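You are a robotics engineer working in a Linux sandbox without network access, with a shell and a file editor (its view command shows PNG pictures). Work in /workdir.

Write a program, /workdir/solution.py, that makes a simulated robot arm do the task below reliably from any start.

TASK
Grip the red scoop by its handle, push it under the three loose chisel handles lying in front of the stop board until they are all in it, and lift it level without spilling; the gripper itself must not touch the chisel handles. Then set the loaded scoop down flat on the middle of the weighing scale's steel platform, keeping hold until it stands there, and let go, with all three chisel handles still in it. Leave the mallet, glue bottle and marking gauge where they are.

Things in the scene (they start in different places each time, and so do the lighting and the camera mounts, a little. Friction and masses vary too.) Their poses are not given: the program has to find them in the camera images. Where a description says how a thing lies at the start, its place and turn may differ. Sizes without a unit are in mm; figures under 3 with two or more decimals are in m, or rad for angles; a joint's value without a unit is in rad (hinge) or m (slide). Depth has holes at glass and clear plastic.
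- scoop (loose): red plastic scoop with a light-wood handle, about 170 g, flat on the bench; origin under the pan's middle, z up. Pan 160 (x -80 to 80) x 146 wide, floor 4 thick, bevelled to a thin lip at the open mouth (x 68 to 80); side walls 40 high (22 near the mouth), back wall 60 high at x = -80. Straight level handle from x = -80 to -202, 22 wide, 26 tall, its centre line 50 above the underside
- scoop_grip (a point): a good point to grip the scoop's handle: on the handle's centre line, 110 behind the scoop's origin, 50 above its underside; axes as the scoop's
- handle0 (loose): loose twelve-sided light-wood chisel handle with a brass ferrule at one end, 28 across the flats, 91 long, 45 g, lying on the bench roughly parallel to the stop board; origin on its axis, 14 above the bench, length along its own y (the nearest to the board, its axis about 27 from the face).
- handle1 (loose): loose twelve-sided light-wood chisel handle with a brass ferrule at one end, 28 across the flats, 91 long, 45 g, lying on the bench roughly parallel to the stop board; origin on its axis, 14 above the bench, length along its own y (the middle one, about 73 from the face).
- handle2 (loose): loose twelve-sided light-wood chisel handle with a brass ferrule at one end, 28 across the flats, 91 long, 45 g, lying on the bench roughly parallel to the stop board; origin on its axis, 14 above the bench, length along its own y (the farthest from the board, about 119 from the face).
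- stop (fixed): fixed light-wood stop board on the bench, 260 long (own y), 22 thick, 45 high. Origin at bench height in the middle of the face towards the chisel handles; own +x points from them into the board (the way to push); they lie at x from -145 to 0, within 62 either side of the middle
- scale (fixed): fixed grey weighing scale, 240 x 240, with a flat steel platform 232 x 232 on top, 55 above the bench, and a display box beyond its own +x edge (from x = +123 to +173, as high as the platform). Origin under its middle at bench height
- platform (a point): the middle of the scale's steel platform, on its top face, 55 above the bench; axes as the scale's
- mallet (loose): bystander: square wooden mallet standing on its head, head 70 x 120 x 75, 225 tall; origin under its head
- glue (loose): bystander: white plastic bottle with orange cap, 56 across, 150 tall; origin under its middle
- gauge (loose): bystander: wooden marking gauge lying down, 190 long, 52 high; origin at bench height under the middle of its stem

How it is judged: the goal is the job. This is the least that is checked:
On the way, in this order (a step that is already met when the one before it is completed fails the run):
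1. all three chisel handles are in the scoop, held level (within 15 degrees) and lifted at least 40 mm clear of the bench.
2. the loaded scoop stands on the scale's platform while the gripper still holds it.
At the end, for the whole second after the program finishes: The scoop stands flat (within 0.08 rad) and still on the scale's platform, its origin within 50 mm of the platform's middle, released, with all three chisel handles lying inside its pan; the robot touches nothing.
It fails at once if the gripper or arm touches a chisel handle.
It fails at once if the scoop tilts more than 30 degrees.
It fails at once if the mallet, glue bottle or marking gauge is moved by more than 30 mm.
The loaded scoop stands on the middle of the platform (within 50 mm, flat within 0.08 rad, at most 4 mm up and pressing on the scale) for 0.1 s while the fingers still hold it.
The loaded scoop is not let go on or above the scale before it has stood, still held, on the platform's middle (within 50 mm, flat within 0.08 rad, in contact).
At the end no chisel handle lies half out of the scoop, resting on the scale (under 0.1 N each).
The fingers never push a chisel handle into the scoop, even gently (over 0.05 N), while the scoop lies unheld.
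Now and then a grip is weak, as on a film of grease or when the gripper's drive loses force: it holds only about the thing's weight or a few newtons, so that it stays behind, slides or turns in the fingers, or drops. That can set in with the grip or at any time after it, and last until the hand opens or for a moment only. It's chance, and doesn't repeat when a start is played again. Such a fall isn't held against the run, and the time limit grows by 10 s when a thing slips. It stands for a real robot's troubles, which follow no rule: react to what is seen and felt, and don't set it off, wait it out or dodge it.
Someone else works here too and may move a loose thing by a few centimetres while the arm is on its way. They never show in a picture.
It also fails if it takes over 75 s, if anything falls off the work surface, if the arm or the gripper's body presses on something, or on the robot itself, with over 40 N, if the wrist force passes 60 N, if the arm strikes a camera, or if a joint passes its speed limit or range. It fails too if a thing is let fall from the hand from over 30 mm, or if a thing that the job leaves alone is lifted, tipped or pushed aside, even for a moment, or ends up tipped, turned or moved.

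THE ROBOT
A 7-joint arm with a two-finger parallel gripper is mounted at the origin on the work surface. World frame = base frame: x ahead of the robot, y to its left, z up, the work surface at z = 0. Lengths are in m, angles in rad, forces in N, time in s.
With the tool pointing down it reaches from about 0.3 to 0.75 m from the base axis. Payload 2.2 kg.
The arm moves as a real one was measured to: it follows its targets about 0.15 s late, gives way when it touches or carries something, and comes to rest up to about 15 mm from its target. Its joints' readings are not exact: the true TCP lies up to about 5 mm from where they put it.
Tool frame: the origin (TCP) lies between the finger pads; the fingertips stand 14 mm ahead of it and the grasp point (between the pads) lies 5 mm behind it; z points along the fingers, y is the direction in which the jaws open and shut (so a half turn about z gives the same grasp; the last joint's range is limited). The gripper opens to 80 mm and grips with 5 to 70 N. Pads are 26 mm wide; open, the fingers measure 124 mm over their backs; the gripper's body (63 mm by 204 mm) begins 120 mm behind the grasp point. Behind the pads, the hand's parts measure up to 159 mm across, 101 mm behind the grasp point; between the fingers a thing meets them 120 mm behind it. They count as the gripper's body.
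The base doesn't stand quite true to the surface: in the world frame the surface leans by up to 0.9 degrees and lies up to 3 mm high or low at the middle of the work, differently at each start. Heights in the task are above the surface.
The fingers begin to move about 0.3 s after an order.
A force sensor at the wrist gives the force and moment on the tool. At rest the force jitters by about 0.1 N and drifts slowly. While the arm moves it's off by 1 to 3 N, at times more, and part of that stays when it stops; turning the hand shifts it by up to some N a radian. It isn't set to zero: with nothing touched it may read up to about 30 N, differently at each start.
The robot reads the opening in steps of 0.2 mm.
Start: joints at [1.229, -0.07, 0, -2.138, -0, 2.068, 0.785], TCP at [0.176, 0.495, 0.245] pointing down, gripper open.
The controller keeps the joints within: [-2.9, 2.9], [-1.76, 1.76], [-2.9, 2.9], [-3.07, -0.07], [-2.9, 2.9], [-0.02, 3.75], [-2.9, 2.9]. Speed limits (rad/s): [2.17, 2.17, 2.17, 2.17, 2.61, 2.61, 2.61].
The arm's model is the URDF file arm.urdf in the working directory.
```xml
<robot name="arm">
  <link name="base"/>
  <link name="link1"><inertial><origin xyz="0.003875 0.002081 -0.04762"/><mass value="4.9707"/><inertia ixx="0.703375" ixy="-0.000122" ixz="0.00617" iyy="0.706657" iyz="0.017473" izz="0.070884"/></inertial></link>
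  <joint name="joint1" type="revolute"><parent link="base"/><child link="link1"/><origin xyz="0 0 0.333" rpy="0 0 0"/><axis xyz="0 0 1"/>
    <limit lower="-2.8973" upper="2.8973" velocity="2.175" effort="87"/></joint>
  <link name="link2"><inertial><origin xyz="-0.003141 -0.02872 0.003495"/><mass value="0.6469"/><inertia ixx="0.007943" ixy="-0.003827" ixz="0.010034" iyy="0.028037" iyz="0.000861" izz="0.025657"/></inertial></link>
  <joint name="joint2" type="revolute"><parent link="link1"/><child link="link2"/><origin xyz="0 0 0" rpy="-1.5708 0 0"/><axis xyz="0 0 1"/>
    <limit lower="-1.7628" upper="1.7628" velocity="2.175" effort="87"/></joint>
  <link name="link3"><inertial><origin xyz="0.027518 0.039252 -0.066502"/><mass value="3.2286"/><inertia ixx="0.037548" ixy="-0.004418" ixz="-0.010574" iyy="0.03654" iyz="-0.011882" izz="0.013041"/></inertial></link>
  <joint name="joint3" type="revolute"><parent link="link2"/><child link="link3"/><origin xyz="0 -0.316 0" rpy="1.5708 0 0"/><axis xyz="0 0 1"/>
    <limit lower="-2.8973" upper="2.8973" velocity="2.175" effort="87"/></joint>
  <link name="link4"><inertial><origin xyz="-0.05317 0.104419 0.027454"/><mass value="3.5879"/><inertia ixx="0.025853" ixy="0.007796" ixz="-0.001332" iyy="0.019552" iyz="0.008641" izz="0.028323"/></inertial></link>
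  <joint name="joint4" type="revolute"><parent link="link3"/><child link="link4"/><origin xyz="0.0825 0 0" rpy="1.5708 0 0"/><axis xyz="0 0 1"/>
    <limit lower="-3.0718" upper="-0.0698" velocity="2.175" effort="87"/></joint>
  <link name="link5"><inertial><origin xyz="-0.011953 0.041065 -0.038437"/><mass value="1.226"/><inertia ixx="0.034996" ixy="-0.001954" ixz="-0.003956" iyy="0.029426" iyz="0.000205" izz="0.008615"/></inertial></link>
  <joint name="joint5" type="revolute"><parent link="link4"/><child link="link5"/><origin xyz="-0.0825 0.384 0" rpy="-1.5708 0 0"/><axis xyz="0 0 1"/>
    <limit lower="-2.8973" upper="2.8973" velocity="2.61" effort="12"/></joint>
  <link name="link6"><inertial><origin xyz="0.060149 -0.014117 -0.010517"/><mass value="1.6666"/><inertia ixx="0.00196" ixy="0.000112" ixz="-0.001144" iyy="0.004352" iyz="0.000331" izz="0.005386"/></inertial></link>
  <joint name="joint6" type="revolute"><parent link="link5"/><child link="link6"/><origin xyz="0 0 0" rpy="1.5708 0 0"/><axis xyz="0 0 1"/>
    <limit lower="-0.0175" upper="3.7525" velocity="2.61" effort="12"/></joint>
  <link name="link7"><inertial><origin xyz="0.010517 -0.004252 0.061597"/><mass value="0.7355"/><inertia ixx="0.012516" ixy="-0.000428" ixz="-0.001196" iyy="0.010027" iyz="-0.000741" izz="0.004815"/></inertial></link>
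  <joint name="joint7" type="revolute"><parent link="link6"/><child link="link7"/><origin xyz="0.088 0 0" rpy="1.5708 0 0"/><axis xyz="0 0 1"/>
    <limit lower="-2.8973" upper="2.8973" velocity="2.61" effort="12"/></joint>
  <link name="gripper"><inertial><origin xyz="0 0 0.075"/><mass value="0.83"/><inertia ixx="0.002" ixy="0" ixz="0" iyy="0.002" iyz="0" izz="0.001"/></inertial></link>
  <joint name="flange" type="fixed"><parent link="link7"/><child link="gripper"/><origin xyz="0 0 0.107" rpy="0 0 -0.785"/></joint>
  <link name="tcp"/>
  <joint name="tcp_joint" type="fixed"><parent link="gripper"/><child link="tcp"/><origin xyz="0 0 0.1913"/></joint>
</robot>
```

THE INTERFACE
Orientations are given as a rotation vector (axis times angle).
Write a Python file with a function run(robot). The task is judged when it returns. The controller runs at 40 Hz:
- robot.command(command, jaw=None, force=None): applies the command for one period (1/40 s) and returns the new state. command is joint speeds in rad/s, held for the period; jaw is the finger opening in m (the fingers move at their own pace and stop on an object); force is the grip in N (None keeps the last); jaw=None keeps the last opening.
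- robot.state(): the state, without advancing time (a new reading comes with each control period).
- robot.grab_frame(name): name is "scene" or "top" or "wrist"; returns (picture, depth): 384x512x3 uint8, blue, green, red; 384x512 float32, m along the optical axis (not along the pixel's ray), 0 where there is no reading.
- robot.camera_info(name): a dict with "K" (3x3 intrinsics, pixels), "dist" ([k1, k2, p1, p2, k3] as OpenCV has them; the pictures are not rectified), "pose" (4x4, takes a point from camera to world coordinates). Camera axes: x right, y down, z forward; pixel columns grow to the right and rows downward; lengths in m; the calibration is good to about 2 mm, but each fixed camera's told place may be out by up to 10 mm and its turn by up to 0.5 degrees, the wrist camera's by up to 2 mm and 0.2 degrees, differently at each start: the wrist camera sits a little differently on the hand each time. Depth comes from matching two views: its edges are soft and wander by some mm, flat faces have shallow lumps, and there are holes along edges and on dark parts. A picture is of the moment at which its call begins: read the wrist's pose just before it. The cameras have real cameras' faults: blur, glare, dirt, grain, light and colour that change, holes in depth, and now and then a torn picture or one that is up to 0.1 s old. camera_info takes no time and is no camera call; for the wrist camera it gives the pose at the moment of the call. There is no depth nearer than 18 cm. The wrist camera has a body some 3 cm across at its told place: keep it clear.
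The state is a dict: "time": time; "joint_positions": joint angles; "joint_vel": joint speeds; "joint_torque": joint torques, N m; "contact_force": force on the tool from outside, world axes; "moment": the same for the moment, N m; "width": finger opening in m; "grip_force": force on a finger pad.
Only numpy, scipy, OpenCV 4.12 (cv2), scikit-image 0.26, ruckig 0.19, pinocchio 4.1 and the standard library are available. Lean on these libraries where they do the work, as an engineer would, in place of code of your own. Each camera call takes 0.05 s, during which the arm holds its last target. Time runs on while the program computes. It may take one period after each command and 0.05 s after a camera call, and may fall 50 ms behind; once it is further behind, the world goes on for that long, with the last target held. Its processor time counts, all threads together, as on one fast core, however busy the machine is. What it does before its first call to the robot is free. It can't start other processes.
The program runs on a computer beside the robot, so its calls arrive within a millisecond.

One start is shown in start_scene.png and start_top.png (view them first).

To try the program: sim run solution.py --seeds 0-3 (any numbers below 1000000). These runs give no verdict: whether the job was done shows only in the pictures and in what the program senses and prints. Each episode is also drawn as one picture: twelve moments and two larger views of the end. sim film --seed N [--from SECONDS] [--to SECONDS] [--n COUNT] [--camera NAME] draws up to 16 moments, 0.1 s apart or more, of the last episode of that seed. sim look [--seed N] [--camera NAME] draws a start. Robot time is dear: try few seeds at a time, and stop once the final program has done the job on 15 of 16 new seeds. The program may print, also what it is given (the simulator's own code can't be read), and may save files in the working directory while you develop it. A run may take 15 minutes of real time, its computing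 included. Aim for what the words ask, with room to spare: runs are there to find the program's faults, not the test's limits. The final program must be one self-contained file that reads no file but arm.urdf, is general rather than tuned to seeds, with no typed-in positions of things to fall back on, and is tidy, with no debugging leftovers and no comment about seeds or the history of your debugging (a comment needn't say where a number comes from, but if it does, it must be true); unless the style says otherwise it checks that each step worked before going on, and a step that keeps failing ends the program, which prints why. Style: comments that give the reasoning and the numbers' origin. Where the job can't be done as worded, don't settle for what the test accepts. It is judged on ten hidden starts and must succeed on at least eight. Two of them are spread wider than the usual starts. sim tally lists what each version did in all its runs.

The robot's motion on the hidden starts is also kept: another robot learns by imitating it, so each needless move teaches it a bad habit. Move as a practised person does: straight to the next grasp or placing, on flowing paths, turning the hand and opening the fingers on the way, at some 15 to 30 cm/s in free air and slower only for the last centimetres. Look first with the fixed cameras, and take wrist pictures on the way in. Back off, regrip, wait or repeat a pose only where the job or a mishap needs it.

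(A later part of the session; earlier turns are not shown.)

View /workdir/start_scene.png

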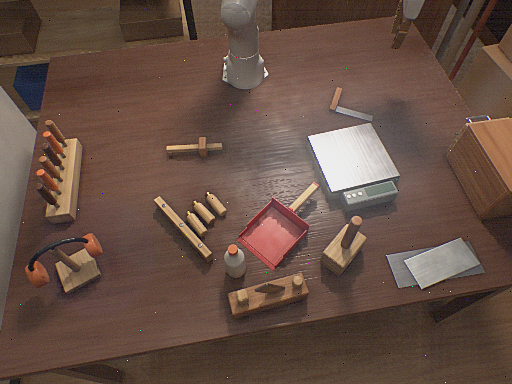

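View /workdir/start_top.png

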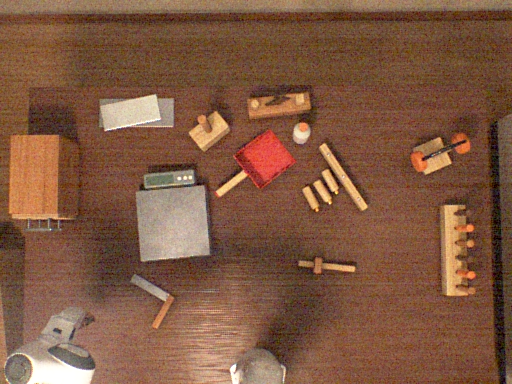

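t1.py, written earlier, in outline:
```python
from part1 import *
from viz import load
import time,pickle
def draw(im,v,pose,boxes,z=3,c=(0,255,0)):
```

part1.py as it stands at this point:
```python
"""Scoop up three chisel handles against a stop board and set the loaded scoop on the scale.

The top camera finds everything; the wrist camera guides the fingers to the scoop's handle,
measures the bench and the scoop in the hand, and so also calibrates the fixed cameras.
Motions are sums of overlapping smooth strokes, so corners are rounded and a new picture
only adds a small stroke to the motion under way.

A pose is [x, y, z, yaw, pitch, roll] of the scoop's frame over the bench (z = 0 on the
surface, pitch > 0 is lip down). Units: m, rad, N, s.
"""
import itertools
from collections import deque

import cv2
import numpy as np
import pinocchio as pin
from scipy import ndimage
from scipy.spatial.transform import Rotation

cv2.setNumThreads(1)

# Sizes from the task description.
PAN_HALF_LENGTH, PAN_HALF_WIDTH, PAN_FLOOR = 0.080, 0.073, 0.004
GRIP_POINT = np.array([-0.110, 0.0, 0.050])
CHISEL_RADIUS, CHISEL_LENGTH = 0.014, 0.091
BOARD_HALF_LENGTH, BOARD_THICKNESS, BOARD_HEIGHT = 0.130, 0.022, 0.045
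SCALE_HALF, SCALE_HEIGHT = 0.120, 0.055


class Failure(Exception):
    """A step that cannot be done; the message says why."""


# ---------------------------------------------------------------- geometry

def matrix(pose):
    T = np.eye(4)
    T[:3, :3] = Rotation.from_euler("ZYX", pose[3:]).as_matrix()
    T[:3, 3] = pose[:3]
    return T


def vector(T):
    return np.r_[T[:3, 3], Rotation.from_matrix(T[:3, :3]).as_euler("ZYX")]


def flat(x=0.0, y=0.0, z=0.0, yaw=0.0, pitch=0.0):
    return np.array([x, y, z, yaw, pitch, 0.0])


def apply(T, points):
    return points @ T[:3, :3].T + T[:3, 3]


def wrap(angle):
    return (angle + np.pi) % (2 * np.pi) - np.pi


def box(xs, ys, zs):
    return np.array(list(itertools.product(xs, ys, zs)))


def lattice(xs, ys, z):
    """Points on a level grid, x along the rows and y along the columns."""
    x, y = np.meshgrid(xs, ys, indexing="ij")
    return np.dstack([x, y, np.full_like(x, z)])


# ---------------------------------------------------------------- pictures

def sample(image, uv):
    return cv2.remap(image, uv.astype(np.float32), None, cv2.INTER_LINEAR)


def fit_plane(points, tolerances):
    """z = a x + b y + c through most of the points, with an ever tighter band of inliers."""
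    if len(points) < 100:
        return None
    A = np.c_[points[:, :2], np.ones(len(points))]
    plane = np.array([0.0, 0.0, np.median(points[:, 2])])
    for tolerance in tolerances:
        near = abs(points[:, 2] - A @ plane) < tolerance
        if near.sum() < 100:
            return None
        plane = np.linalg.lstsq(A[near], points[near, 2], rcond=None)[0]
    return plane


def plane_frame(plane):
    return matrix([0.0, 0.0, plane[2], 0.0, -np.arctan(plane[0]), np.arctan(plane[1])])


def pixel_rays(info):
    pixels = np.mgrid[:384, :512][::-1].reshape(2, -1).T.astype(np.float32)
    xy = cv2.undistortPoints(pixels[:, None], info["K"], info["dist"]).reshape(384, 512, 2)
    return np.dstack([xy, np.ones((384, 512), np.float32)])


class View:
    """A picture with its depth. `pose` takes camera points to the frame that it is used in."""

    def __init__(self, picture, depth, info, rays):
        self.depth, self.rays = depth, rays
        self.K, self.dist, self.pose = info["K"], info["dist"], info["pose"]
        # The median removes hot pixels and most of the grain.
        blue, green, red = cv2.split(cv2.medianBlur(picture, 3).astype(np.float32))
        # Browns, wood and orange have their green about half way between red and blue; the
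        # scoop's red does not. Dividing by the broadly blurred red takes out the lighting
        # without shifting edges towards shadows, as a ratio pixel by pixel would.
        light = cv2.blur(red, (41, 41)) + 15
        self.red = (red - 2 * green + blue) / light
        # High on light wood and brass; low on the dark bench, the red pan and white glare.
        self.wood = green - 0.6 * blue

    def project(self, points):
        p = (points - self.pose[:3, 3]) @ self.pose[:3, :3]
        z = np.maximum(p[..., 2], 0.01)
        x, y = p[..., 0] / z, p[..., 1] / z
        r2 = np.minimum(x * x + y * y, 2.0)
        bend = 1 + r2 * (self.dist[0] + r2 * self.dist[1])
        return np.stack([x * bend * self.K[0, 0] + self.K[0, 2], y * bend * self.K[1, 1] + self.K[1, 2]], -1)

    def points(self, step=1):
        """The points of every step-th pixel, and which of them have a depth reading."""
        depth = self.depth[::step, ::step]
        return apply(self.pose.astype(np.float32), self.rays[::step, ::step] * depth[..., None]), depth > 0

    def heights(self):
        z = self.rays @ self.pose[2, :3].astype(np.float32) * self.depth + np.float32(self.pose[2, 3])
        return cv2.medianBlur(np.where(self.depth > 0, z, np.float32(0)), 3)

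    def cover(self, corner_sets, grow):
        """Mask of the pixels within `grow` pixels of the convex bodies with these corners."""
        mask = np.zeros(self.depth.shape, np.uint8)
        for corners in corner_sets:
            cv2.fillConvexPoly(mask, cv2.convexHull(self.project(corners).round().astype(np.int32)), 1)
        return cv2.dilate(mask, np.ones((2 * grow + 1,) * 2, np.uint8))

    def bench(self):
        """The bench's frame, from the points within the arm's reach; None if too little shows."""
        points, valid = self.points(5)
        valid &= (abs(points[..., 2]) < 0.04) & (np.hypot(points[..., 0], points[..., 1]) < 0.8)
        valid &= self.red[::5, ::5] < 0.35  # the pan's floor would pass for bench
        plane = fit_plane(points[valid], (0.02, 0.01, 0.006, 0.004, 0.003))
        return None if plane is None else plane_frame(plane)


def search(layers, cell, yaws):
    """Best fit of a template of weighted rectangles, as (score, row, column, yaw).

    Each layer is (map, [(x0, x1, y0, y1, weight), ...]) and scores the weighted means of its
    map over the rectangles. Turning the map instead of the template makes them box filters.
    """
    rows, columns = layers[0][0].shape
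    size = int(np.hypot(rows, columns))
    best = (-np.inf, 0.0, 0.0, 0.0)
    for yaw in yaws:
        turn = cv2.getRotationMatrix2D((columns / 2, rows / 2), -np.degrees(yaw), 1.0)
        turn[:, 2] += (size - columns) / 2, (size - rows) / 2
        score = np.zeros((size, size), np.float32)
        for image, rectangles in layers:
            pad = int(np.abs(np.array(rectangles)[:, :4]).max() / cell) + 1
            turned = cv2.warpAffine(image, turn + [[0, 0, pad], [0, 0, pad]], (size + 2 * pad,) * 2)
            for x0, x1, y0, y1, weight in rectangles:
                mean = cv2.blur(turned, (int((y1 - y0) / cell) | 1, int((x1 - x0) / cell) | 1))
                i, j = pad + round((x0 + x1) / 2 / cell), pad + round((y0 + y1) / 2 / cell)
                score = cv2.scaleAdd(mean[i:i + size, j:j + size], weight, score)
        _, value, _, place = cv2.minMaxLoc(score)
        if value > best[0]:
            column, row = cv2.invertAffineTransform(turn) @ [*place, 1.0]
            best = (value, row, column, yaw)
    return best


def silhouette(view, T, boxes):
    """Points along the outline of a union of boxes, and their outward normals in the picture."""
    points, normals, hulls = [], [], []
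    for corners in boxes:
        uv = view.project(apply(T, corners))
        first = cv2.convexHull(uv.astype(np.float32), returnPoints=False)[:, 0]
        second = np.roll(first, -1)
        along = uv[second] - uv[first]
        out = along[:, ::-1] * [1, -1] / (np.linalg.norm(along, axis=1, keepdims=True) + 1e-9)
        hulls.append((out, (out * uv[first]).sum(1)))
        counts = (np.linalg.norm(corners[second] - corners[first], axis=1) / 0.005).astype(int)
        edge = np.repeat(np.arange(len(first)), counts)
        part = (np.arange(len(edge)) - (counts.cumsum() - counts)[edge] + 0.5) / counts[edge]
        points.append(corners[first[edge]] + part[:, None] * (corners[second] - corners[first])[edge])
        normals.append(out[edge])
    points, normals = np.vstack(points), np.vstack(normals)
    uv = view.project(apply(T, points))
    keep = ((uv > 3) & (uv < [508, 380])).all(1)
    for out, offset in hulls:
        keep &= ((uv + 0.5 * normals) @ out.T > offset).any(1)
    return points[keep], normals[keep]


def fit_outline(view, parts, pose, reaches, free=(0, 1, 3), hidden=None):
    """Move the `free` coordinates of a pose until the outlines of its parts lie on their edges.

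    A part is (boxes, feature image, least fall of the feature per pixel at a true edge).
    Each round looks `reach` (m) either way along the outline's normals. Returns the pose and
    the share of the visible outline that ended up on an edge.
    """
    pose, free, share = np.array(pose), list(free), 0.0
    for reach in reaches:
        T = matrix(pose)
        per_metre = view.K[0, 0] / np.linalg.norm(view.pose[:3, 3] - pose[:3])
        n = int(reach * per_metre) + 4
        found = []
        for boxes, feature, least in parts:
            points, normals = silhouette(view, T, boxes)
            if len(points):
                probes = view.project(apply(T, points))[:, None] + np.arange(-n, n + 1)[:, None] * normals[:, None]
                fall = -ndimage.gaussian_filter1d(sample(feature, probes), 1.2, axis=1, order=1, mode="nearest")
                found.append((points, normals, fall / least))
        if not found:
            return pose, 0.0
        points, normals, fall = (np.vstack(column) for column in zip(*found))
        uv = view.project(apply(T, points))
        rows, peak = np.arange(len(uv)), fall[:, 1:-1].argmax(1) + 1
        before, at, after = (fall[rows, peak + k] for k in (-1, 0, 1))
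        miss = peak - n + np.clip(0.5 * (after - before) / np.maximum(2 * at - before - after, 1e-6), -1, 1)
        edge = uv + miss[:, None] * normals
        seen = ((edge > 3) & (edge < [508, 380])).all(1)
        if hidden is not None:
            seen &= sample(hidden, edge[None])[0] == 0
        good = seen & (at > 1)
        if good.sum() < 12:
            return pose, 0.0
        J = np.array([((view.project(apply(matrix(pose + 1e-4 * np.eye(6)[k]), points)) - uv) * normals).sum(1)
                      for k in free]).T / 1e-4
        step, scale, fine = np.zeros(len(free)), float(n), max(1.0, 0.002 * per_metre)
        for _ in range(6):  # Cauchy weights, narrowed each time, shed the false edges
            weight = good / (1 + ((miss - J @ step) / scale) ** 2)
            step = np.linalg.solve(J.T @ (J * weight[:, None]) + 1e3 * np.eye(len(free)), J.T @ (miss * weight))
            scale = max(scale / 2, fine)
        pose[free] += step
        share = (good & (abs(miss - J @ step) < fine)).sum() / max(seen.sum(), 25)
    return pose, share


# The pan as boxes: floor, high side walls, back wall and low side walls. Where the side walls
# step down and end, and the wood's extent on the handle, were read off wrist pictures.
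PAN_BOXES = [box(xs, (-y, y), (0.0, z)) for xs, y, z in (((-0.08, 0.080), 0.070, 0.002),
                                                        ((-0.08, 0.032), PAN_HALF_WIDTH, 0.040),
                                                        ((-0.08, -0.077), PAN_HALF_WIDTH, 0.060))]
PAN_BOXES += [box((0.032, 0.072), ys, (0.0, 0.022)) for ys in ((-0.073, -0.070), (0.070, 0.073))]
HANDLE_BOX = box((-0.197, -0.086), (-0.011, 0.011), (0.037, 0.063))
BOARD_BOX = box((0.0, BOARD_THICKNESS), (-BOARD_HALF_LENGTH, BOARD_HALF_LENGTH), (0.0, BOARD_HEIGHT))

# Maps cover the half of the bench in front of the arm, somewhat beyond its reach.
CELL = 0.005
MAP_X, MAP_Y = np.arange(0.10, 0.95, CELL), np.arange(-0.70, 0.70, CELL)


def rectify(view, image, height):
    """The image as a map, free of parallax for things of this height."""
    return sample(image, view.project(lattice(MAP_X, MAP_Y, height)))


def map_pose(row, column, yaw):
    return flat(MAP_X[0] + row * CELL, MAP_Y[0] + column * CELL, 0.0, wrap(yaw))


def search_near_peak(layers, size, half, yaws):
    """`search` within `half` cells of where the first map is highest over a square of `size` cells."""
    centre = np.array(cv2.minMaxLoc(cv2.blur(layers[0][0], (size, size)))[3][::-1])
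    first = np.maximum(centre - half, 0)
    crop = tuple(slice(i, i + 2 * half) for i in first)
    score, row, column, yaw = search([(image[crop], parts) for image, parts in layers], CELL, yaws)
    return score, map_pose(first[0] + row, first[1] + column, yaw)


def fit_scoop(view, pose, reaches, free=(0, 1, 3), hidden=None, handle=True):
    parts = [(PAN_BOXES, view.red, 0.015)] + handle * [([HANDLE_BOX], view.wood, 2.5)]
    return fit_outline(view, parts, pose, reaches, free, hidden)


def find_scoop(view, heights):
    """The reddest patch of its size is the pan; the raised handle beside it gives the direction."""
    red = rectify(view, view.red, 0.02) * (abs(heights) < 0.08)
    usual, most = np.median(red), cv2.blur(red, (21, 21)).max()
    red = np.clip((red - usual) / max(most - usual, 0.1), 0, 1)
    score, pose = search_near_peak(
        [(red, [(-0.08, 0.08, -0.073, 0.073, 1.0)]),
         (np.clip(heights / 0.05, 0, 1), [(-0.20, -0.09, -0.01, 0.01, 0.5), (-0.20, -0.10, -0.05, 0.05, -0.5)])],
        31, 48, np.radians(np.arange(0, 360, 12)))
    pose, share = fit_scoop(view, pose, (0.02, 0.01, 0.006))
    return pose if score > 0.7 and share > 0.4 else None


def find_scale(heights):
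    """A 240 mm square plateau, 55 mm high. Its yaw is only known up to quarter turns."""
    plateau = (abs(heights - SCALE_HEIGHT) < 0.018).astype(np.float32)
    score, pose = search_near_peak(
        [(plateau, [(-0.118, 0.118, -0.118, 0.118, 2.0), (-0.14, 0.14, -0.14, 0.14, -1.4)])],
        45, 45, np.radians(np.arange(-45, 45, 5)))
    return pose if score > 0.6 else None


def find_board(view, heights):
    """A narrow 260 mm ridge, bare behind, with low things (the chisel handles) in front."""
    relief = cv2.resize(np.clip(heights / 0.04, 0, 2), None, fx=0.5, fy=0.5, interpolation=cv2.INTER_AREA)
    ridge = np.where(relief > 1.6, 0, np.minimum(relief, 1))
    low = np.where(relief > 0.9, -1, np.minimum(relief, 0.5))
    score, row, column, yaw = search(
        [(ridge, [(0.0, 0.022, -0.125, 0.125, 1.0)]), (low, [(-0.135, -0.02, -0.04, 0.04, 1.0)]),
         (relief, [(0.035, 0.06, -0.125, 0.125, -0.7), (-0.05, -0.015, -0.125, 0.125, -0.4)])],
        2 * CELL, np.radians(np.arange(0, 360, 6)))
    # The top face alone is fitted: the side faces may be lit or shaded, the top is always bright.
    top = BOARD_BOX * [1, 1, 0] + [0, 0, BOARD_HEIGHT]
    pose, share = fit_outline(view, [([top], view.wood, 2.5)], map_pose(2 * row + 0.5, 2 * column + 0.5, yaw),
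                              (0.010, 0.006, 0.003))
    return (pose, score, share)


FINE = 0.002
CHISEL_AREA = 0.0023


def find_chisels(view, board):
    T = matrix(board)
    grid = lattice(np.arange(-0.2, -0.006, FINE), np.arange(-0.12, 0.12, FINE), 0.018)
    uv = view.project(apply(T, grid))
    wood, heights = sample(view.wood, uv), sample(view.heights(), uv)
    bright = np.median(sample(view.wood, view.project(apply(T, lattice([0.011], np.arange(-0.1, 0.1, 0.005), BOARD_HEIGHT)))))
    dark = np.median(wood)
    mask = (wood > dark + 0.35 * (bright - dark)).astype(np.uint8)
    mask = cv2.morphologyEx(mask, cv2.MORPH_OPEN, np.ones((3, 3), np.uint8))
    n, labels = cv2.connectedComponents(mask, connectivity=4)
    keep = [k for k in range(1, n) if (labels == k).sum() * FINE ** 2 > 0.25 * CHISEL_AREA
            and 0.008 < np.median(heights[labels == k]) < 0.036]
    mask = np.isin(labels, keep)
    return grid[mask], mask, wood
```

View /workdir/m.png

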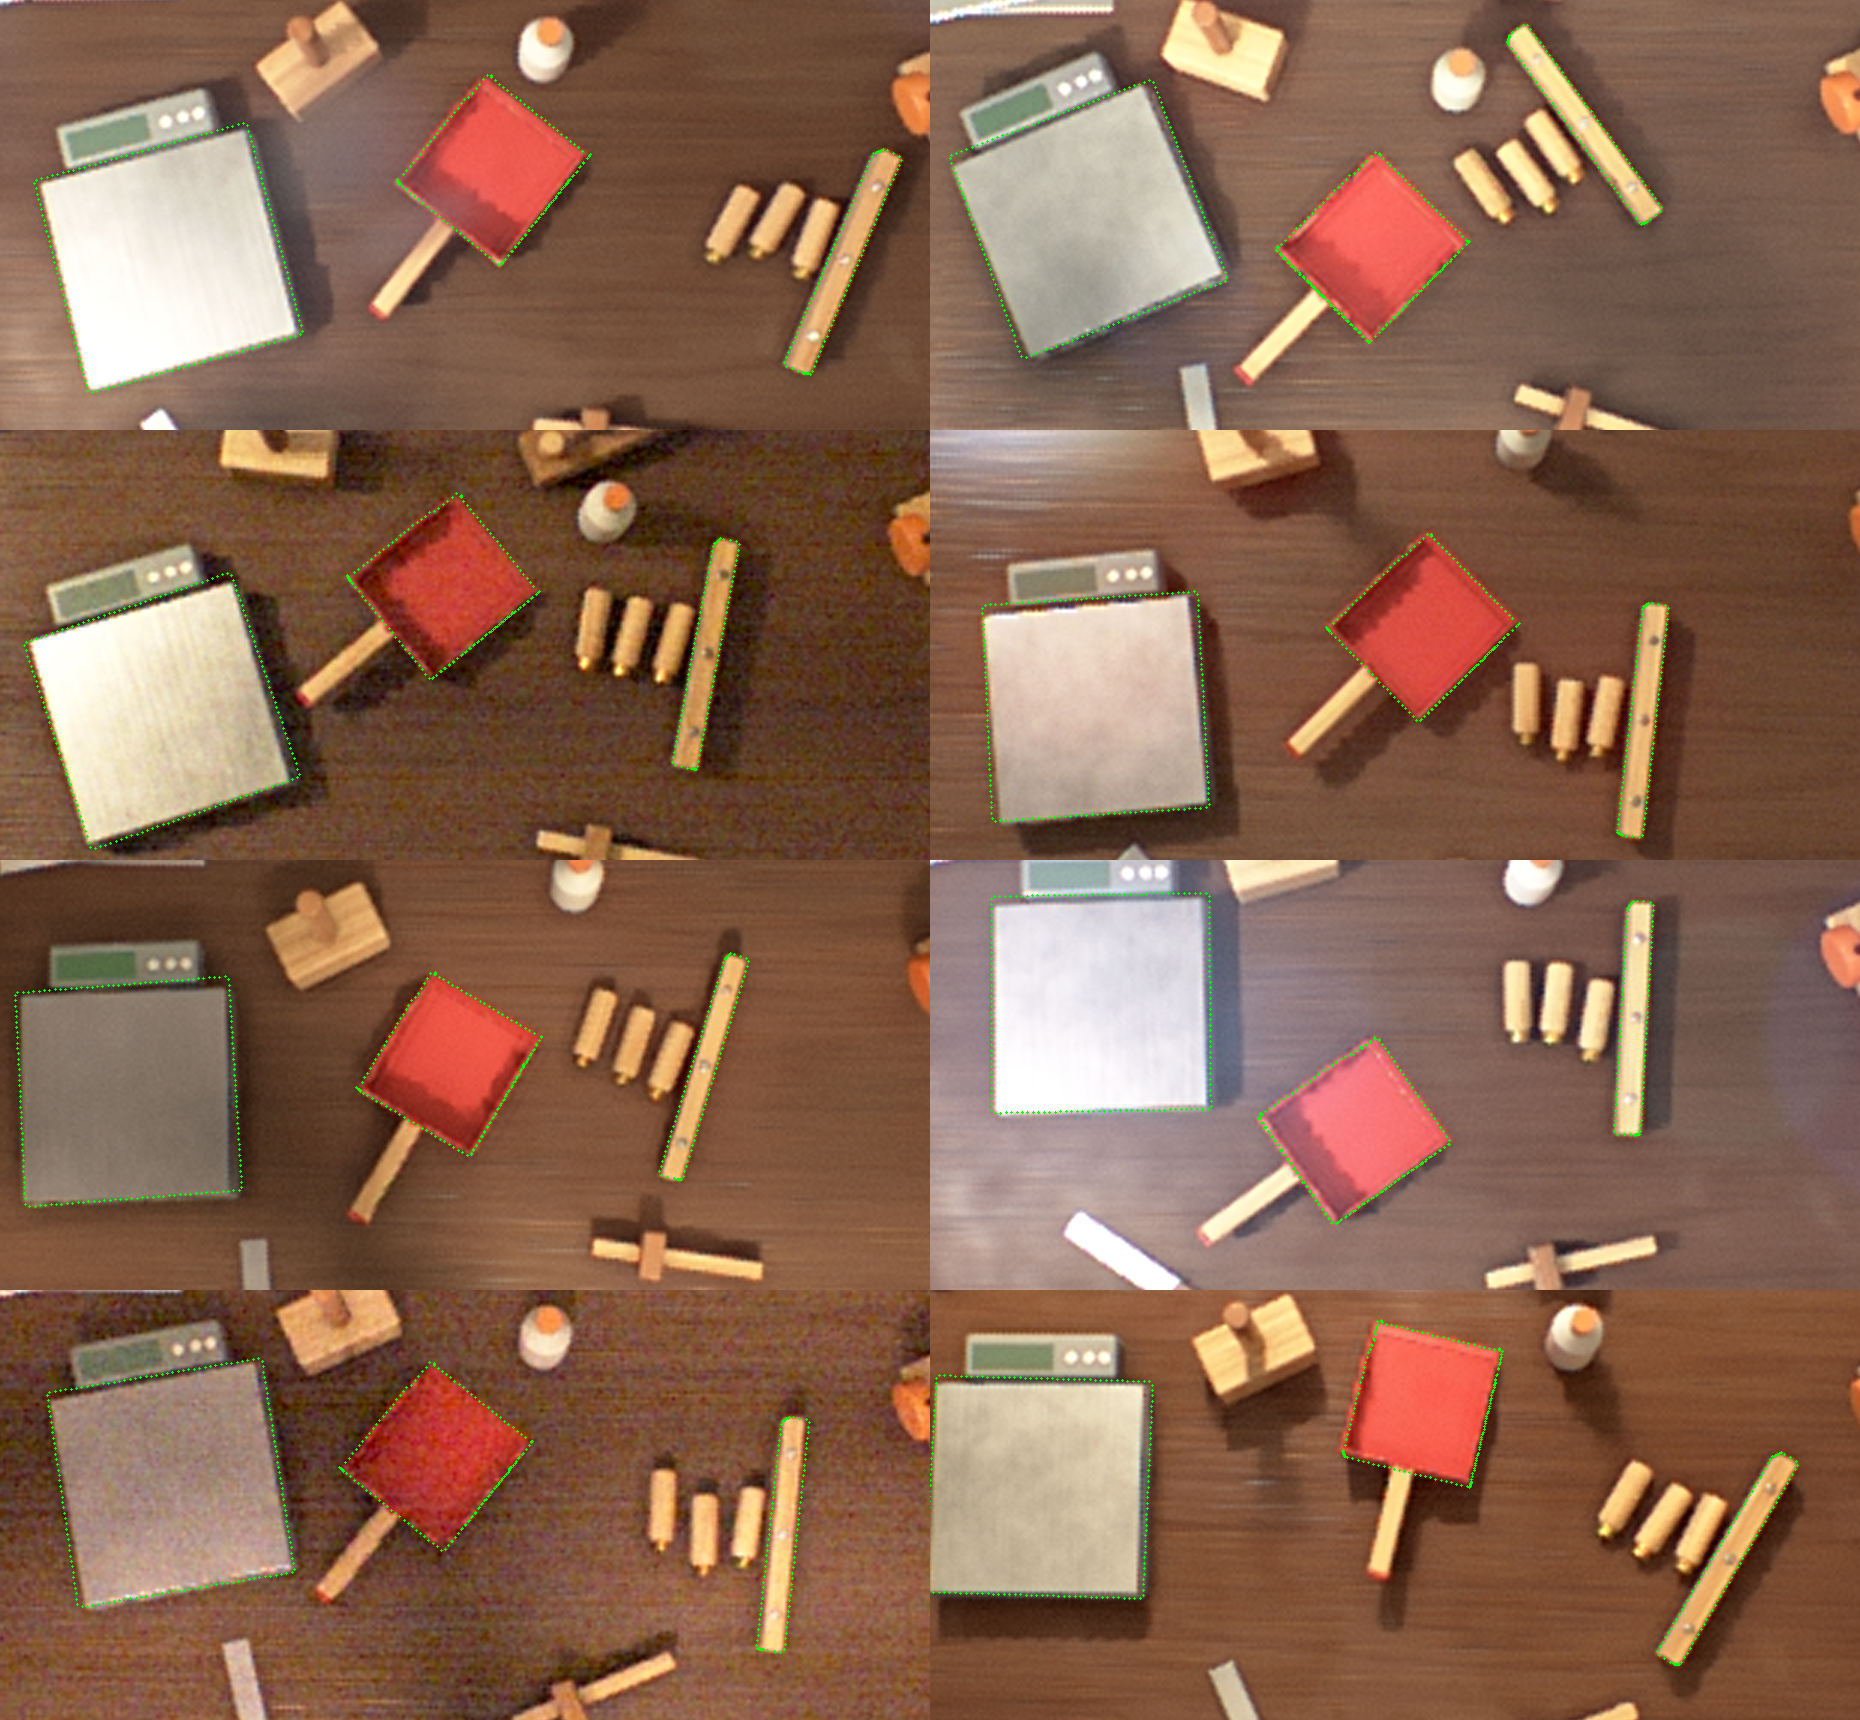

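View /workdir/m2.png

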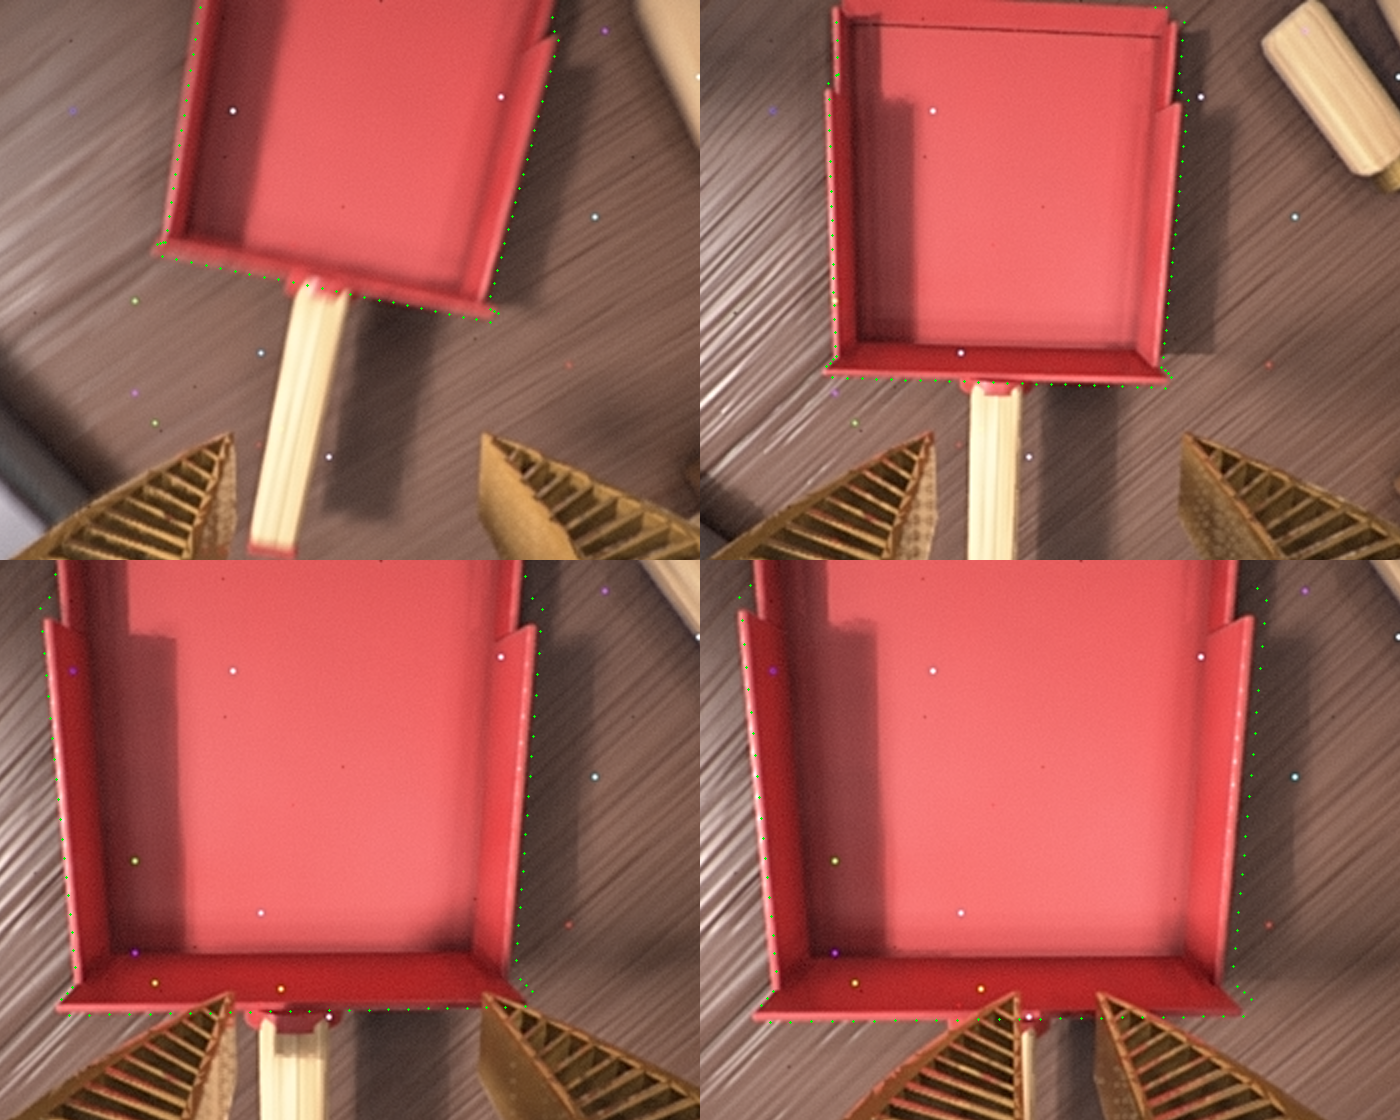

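```bash
cd /workdir; python3 - <<'E'
s=open('part1.py').read()
s=s.replace("free=(0, 1, 3), hidden=None):\n    \"\"\"Move","free=(0, 1, 3), hidden=None, above=-1.0):\n    \"\"\"Move")
s=s.replace("seen = ((edge > 3) & (edge < [508, 380])).all(1)\n","seen = ((edge > 3) & (edge < [508, 380])).all(1) & (points[:, 2] > above)\n")
a=s.index("    # The top face alone");b=s.index("    return (pose, score, share)")
s=s[:a]+'''    # Only the top edges are fitted: a side face may be lit or shaded, so its edge is ambiguous.
    pose, share = fit_outline(view, [([BOARD_BOX], view.wood, 2.5)], map_pose(2 * row + 0.5, 2 * column + 0.5, yaw),
                              (0.010, 0.006, 0.003), above=BOARD_HEIGHT - 0.001)
'''+s[b:]
open('part1.py','w').write(s)
E
sed -i 's/range(12)/range(11)/' t1.py; OMP_NUM_THREADS=1 python3 t1.py | cut -c1-200 | awk 'NR%3!=2 || NR>33'; python3 - <<'E'
from t1 import *
d=load(11);I=d['top_info'];v=View(*d['top'][0],I,pixel_rays(I));v.pose=np.linalg.inv(v.bench())@v.pose;H=rectify(v,v.heights(),.05)
cv2.imwrite('m3.png',np.vstack([np.hstack([d['top'][0][0],d['top'][1][0]]),cv2.cvtColor(np.hstack([np.clip(v.red*255,0,255),np.clip(v.heights()*4000,0,255)]).astype('u1'),8)]))
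E
```

View /workdir/m3.png

View /workdir/m2.png

```text
0 [ 0.6345 -0.0692 -0.6722] [0.5371 0.2855 0.2618] [ 0.5299 -0.4466 -2.001 ] [0.94 1.  ] [-0.134  -0.058   0.058   0.      3.0748] 0.17
   scene [-0.0125 -0.0016  0.0002] 0.81 [-0.002   0.      0.      0.      0.2417]
1 [ 0.5368  0.0072 -0.7924] [0.5717 0.3212 0.4363] [ 0.6626 -0.2245 -0.9695] [0.98 1.  ] [-0.134  -0.058   0.052  -0.003   3.0817] 0.19
   scene [ 0.012  -0.019   0.0039] 0.73 [ 0.     -0.002   0.     -0.001  -0.1357]
2 [ 0.6544 -0.012  -0.8563] [0.5068 0.2965 0.3491] [ 0.579  -0.2994 -1.7523] [0.97 1.  ] [-0.136  -0.04    0.054   0.007   2.9722] 0.18
   scene [-0.0142  0.0072  0.0025] 0.91 [ 0.      0.     -0.002  -0.001   0.1113]
3 [ 0.584  -0.0493 -0.7644] [0.4823 0.3123 0.0873] [ 0.4819 -0.2881 -1.6705] [1.01 1.  ] [-0.138  -0.054   0.048  -0.003   2.8609] 0.17
   scene [0.0001 0.0079 0.0009] 0.92 [0.     0.     0.004  0.002  0.3043]
4 [ 0.5949  0.0023 -0.5189] [0.5575 0.3625 0.    ] [ 0.5943 -0.2714 -1.8627] [0.92 1.  ] [-0.13  -0.042  0.054  0.006  2.64 ] 0.2
   scene [-0.0022 -0.008   0.0174] 0.87 [ 0.      0.     -0.006  -0.003  -0.2661]
5 [ 0.5086  0.0108 -0.9659] [0.6525 0.2875 0.    ] [ 0.626  -0.2946 -1.6549] [0.98 1.  ] [-0.136 -0.046  0.06   0.007  3.033] 0.27
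   scene [-0.0011 -0.0091  0.0181] 0.71 [-0.002   0.      0.002   0.001   0.0104]
6 [ 0.6397 -0.0121 -0.6592] [0.6022 0.2812 0.1745] [ 0.5547 -0.3853 -1.6727] [0.98 1.  ] [-0.136  -0.05    0.058   0.004   2.8087] 0.16
   scene [0.0083 0.0044 0.0201] 0.76 [ 0.     -0.004  -0.004  -0.004  -0.1148]
7 [ 0.7023 -0.0414 -0.2085] [0.5875 0.3775 0.    ] [ 0.5351 -0.3763 -2.0847] [0.98 1.  ] [-0.136  -0.044   0.058   0.007   3.1113] 0.32
   scene [-0.0161  0.0097 -0.0061] 0.92 [0.002  0.     0.     0.     0.2139]
8 [ 0.5335 -0.051  -0.4854] [0.5123 0.2873 0.0873] [ 0.4483 -0.311  -1.5817] [0.94 1.  ] [-0.132 -0.054  0.044 -0.005  2.76 ] 0.32
   scene [0.0125 0.0017 0.0129] 0.9 [-0.004  -0.008  -0.004  -0.006   0.5304]
9 [ 0.6805  0.0135 -0.4164] [0.6271 0.2898 0.3491] [ 0.6366 -0.2901 -1.6159] [0.93 1.  ] [-0.14   -0.046   0.058   0.006   3.2852] 0.31
   scene [-0.0171  0.0035  0.0059] 0.92 [-0.028  -0.002   0.06    0.029   0.8574]
10 [ 0.5624  0.0062 -0.2826] [0.5521 0.3448 0.3491] [ 0.5914 -0.3068 -1.6284] [0.94 1.  ] [-0.138  -0.054   0.058   0.002   3.1009] 0.32
   scene [0.0081 0.0043 0.0006] 0.86 [-0.002  -0.006  -0.006  -0.006  -0.1374]
wrist [ 0.      0.     -0.0073 -0.     -0.0128  0.0047] [ 0.5882 -0.0459  0.     -0.776   0.      0.    ] 0.6506849315068494 0.040520757999999546
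wrist [ 0.      0.     -0.0072  0.     -0.0131  0.0042] [ 0.5721 -0.0194  0.     -0.7557  0.      0.    ] 0.8702290076335878 0.042169421999998846
wrist [ 0.      0.     -0.0071  0.     -0.0132  0.0043] [ 0.5727 -0.0203  0.     -0.7532  0.      0.    ] 0.849624060150376 0.042149200000000775
scene [ 0.      0.     -0.0204 -0.     -0.0178  0.0013] [ 0.5715 -0.0202  0.     -0.7669  0.      0.    ] 0.8598130841121495 0.03650508299999977
wrist [ 0.      0.     -0.0072  0.     -0.0132  0.0049] [ 0.5737 -0.0208  0.     -0.7502  0.      0.    ] 0.6747967479674797 0.039381112999999246
scene [ 0.      0.     -0.0203  0.     -0.0172  0.0011] [ 0.5713 -0.0201  0.     -0.7638  0.      0.    ] 0.7383177570093458 0.03781641299999983
wrist [ 0.      0.     -0.0074 -0.     -0.0136  0.0049] [ 0.574  -0.021   0.     -0.7487  0.      0.    ] 0.7647058823529411 0.039870027000000974
```

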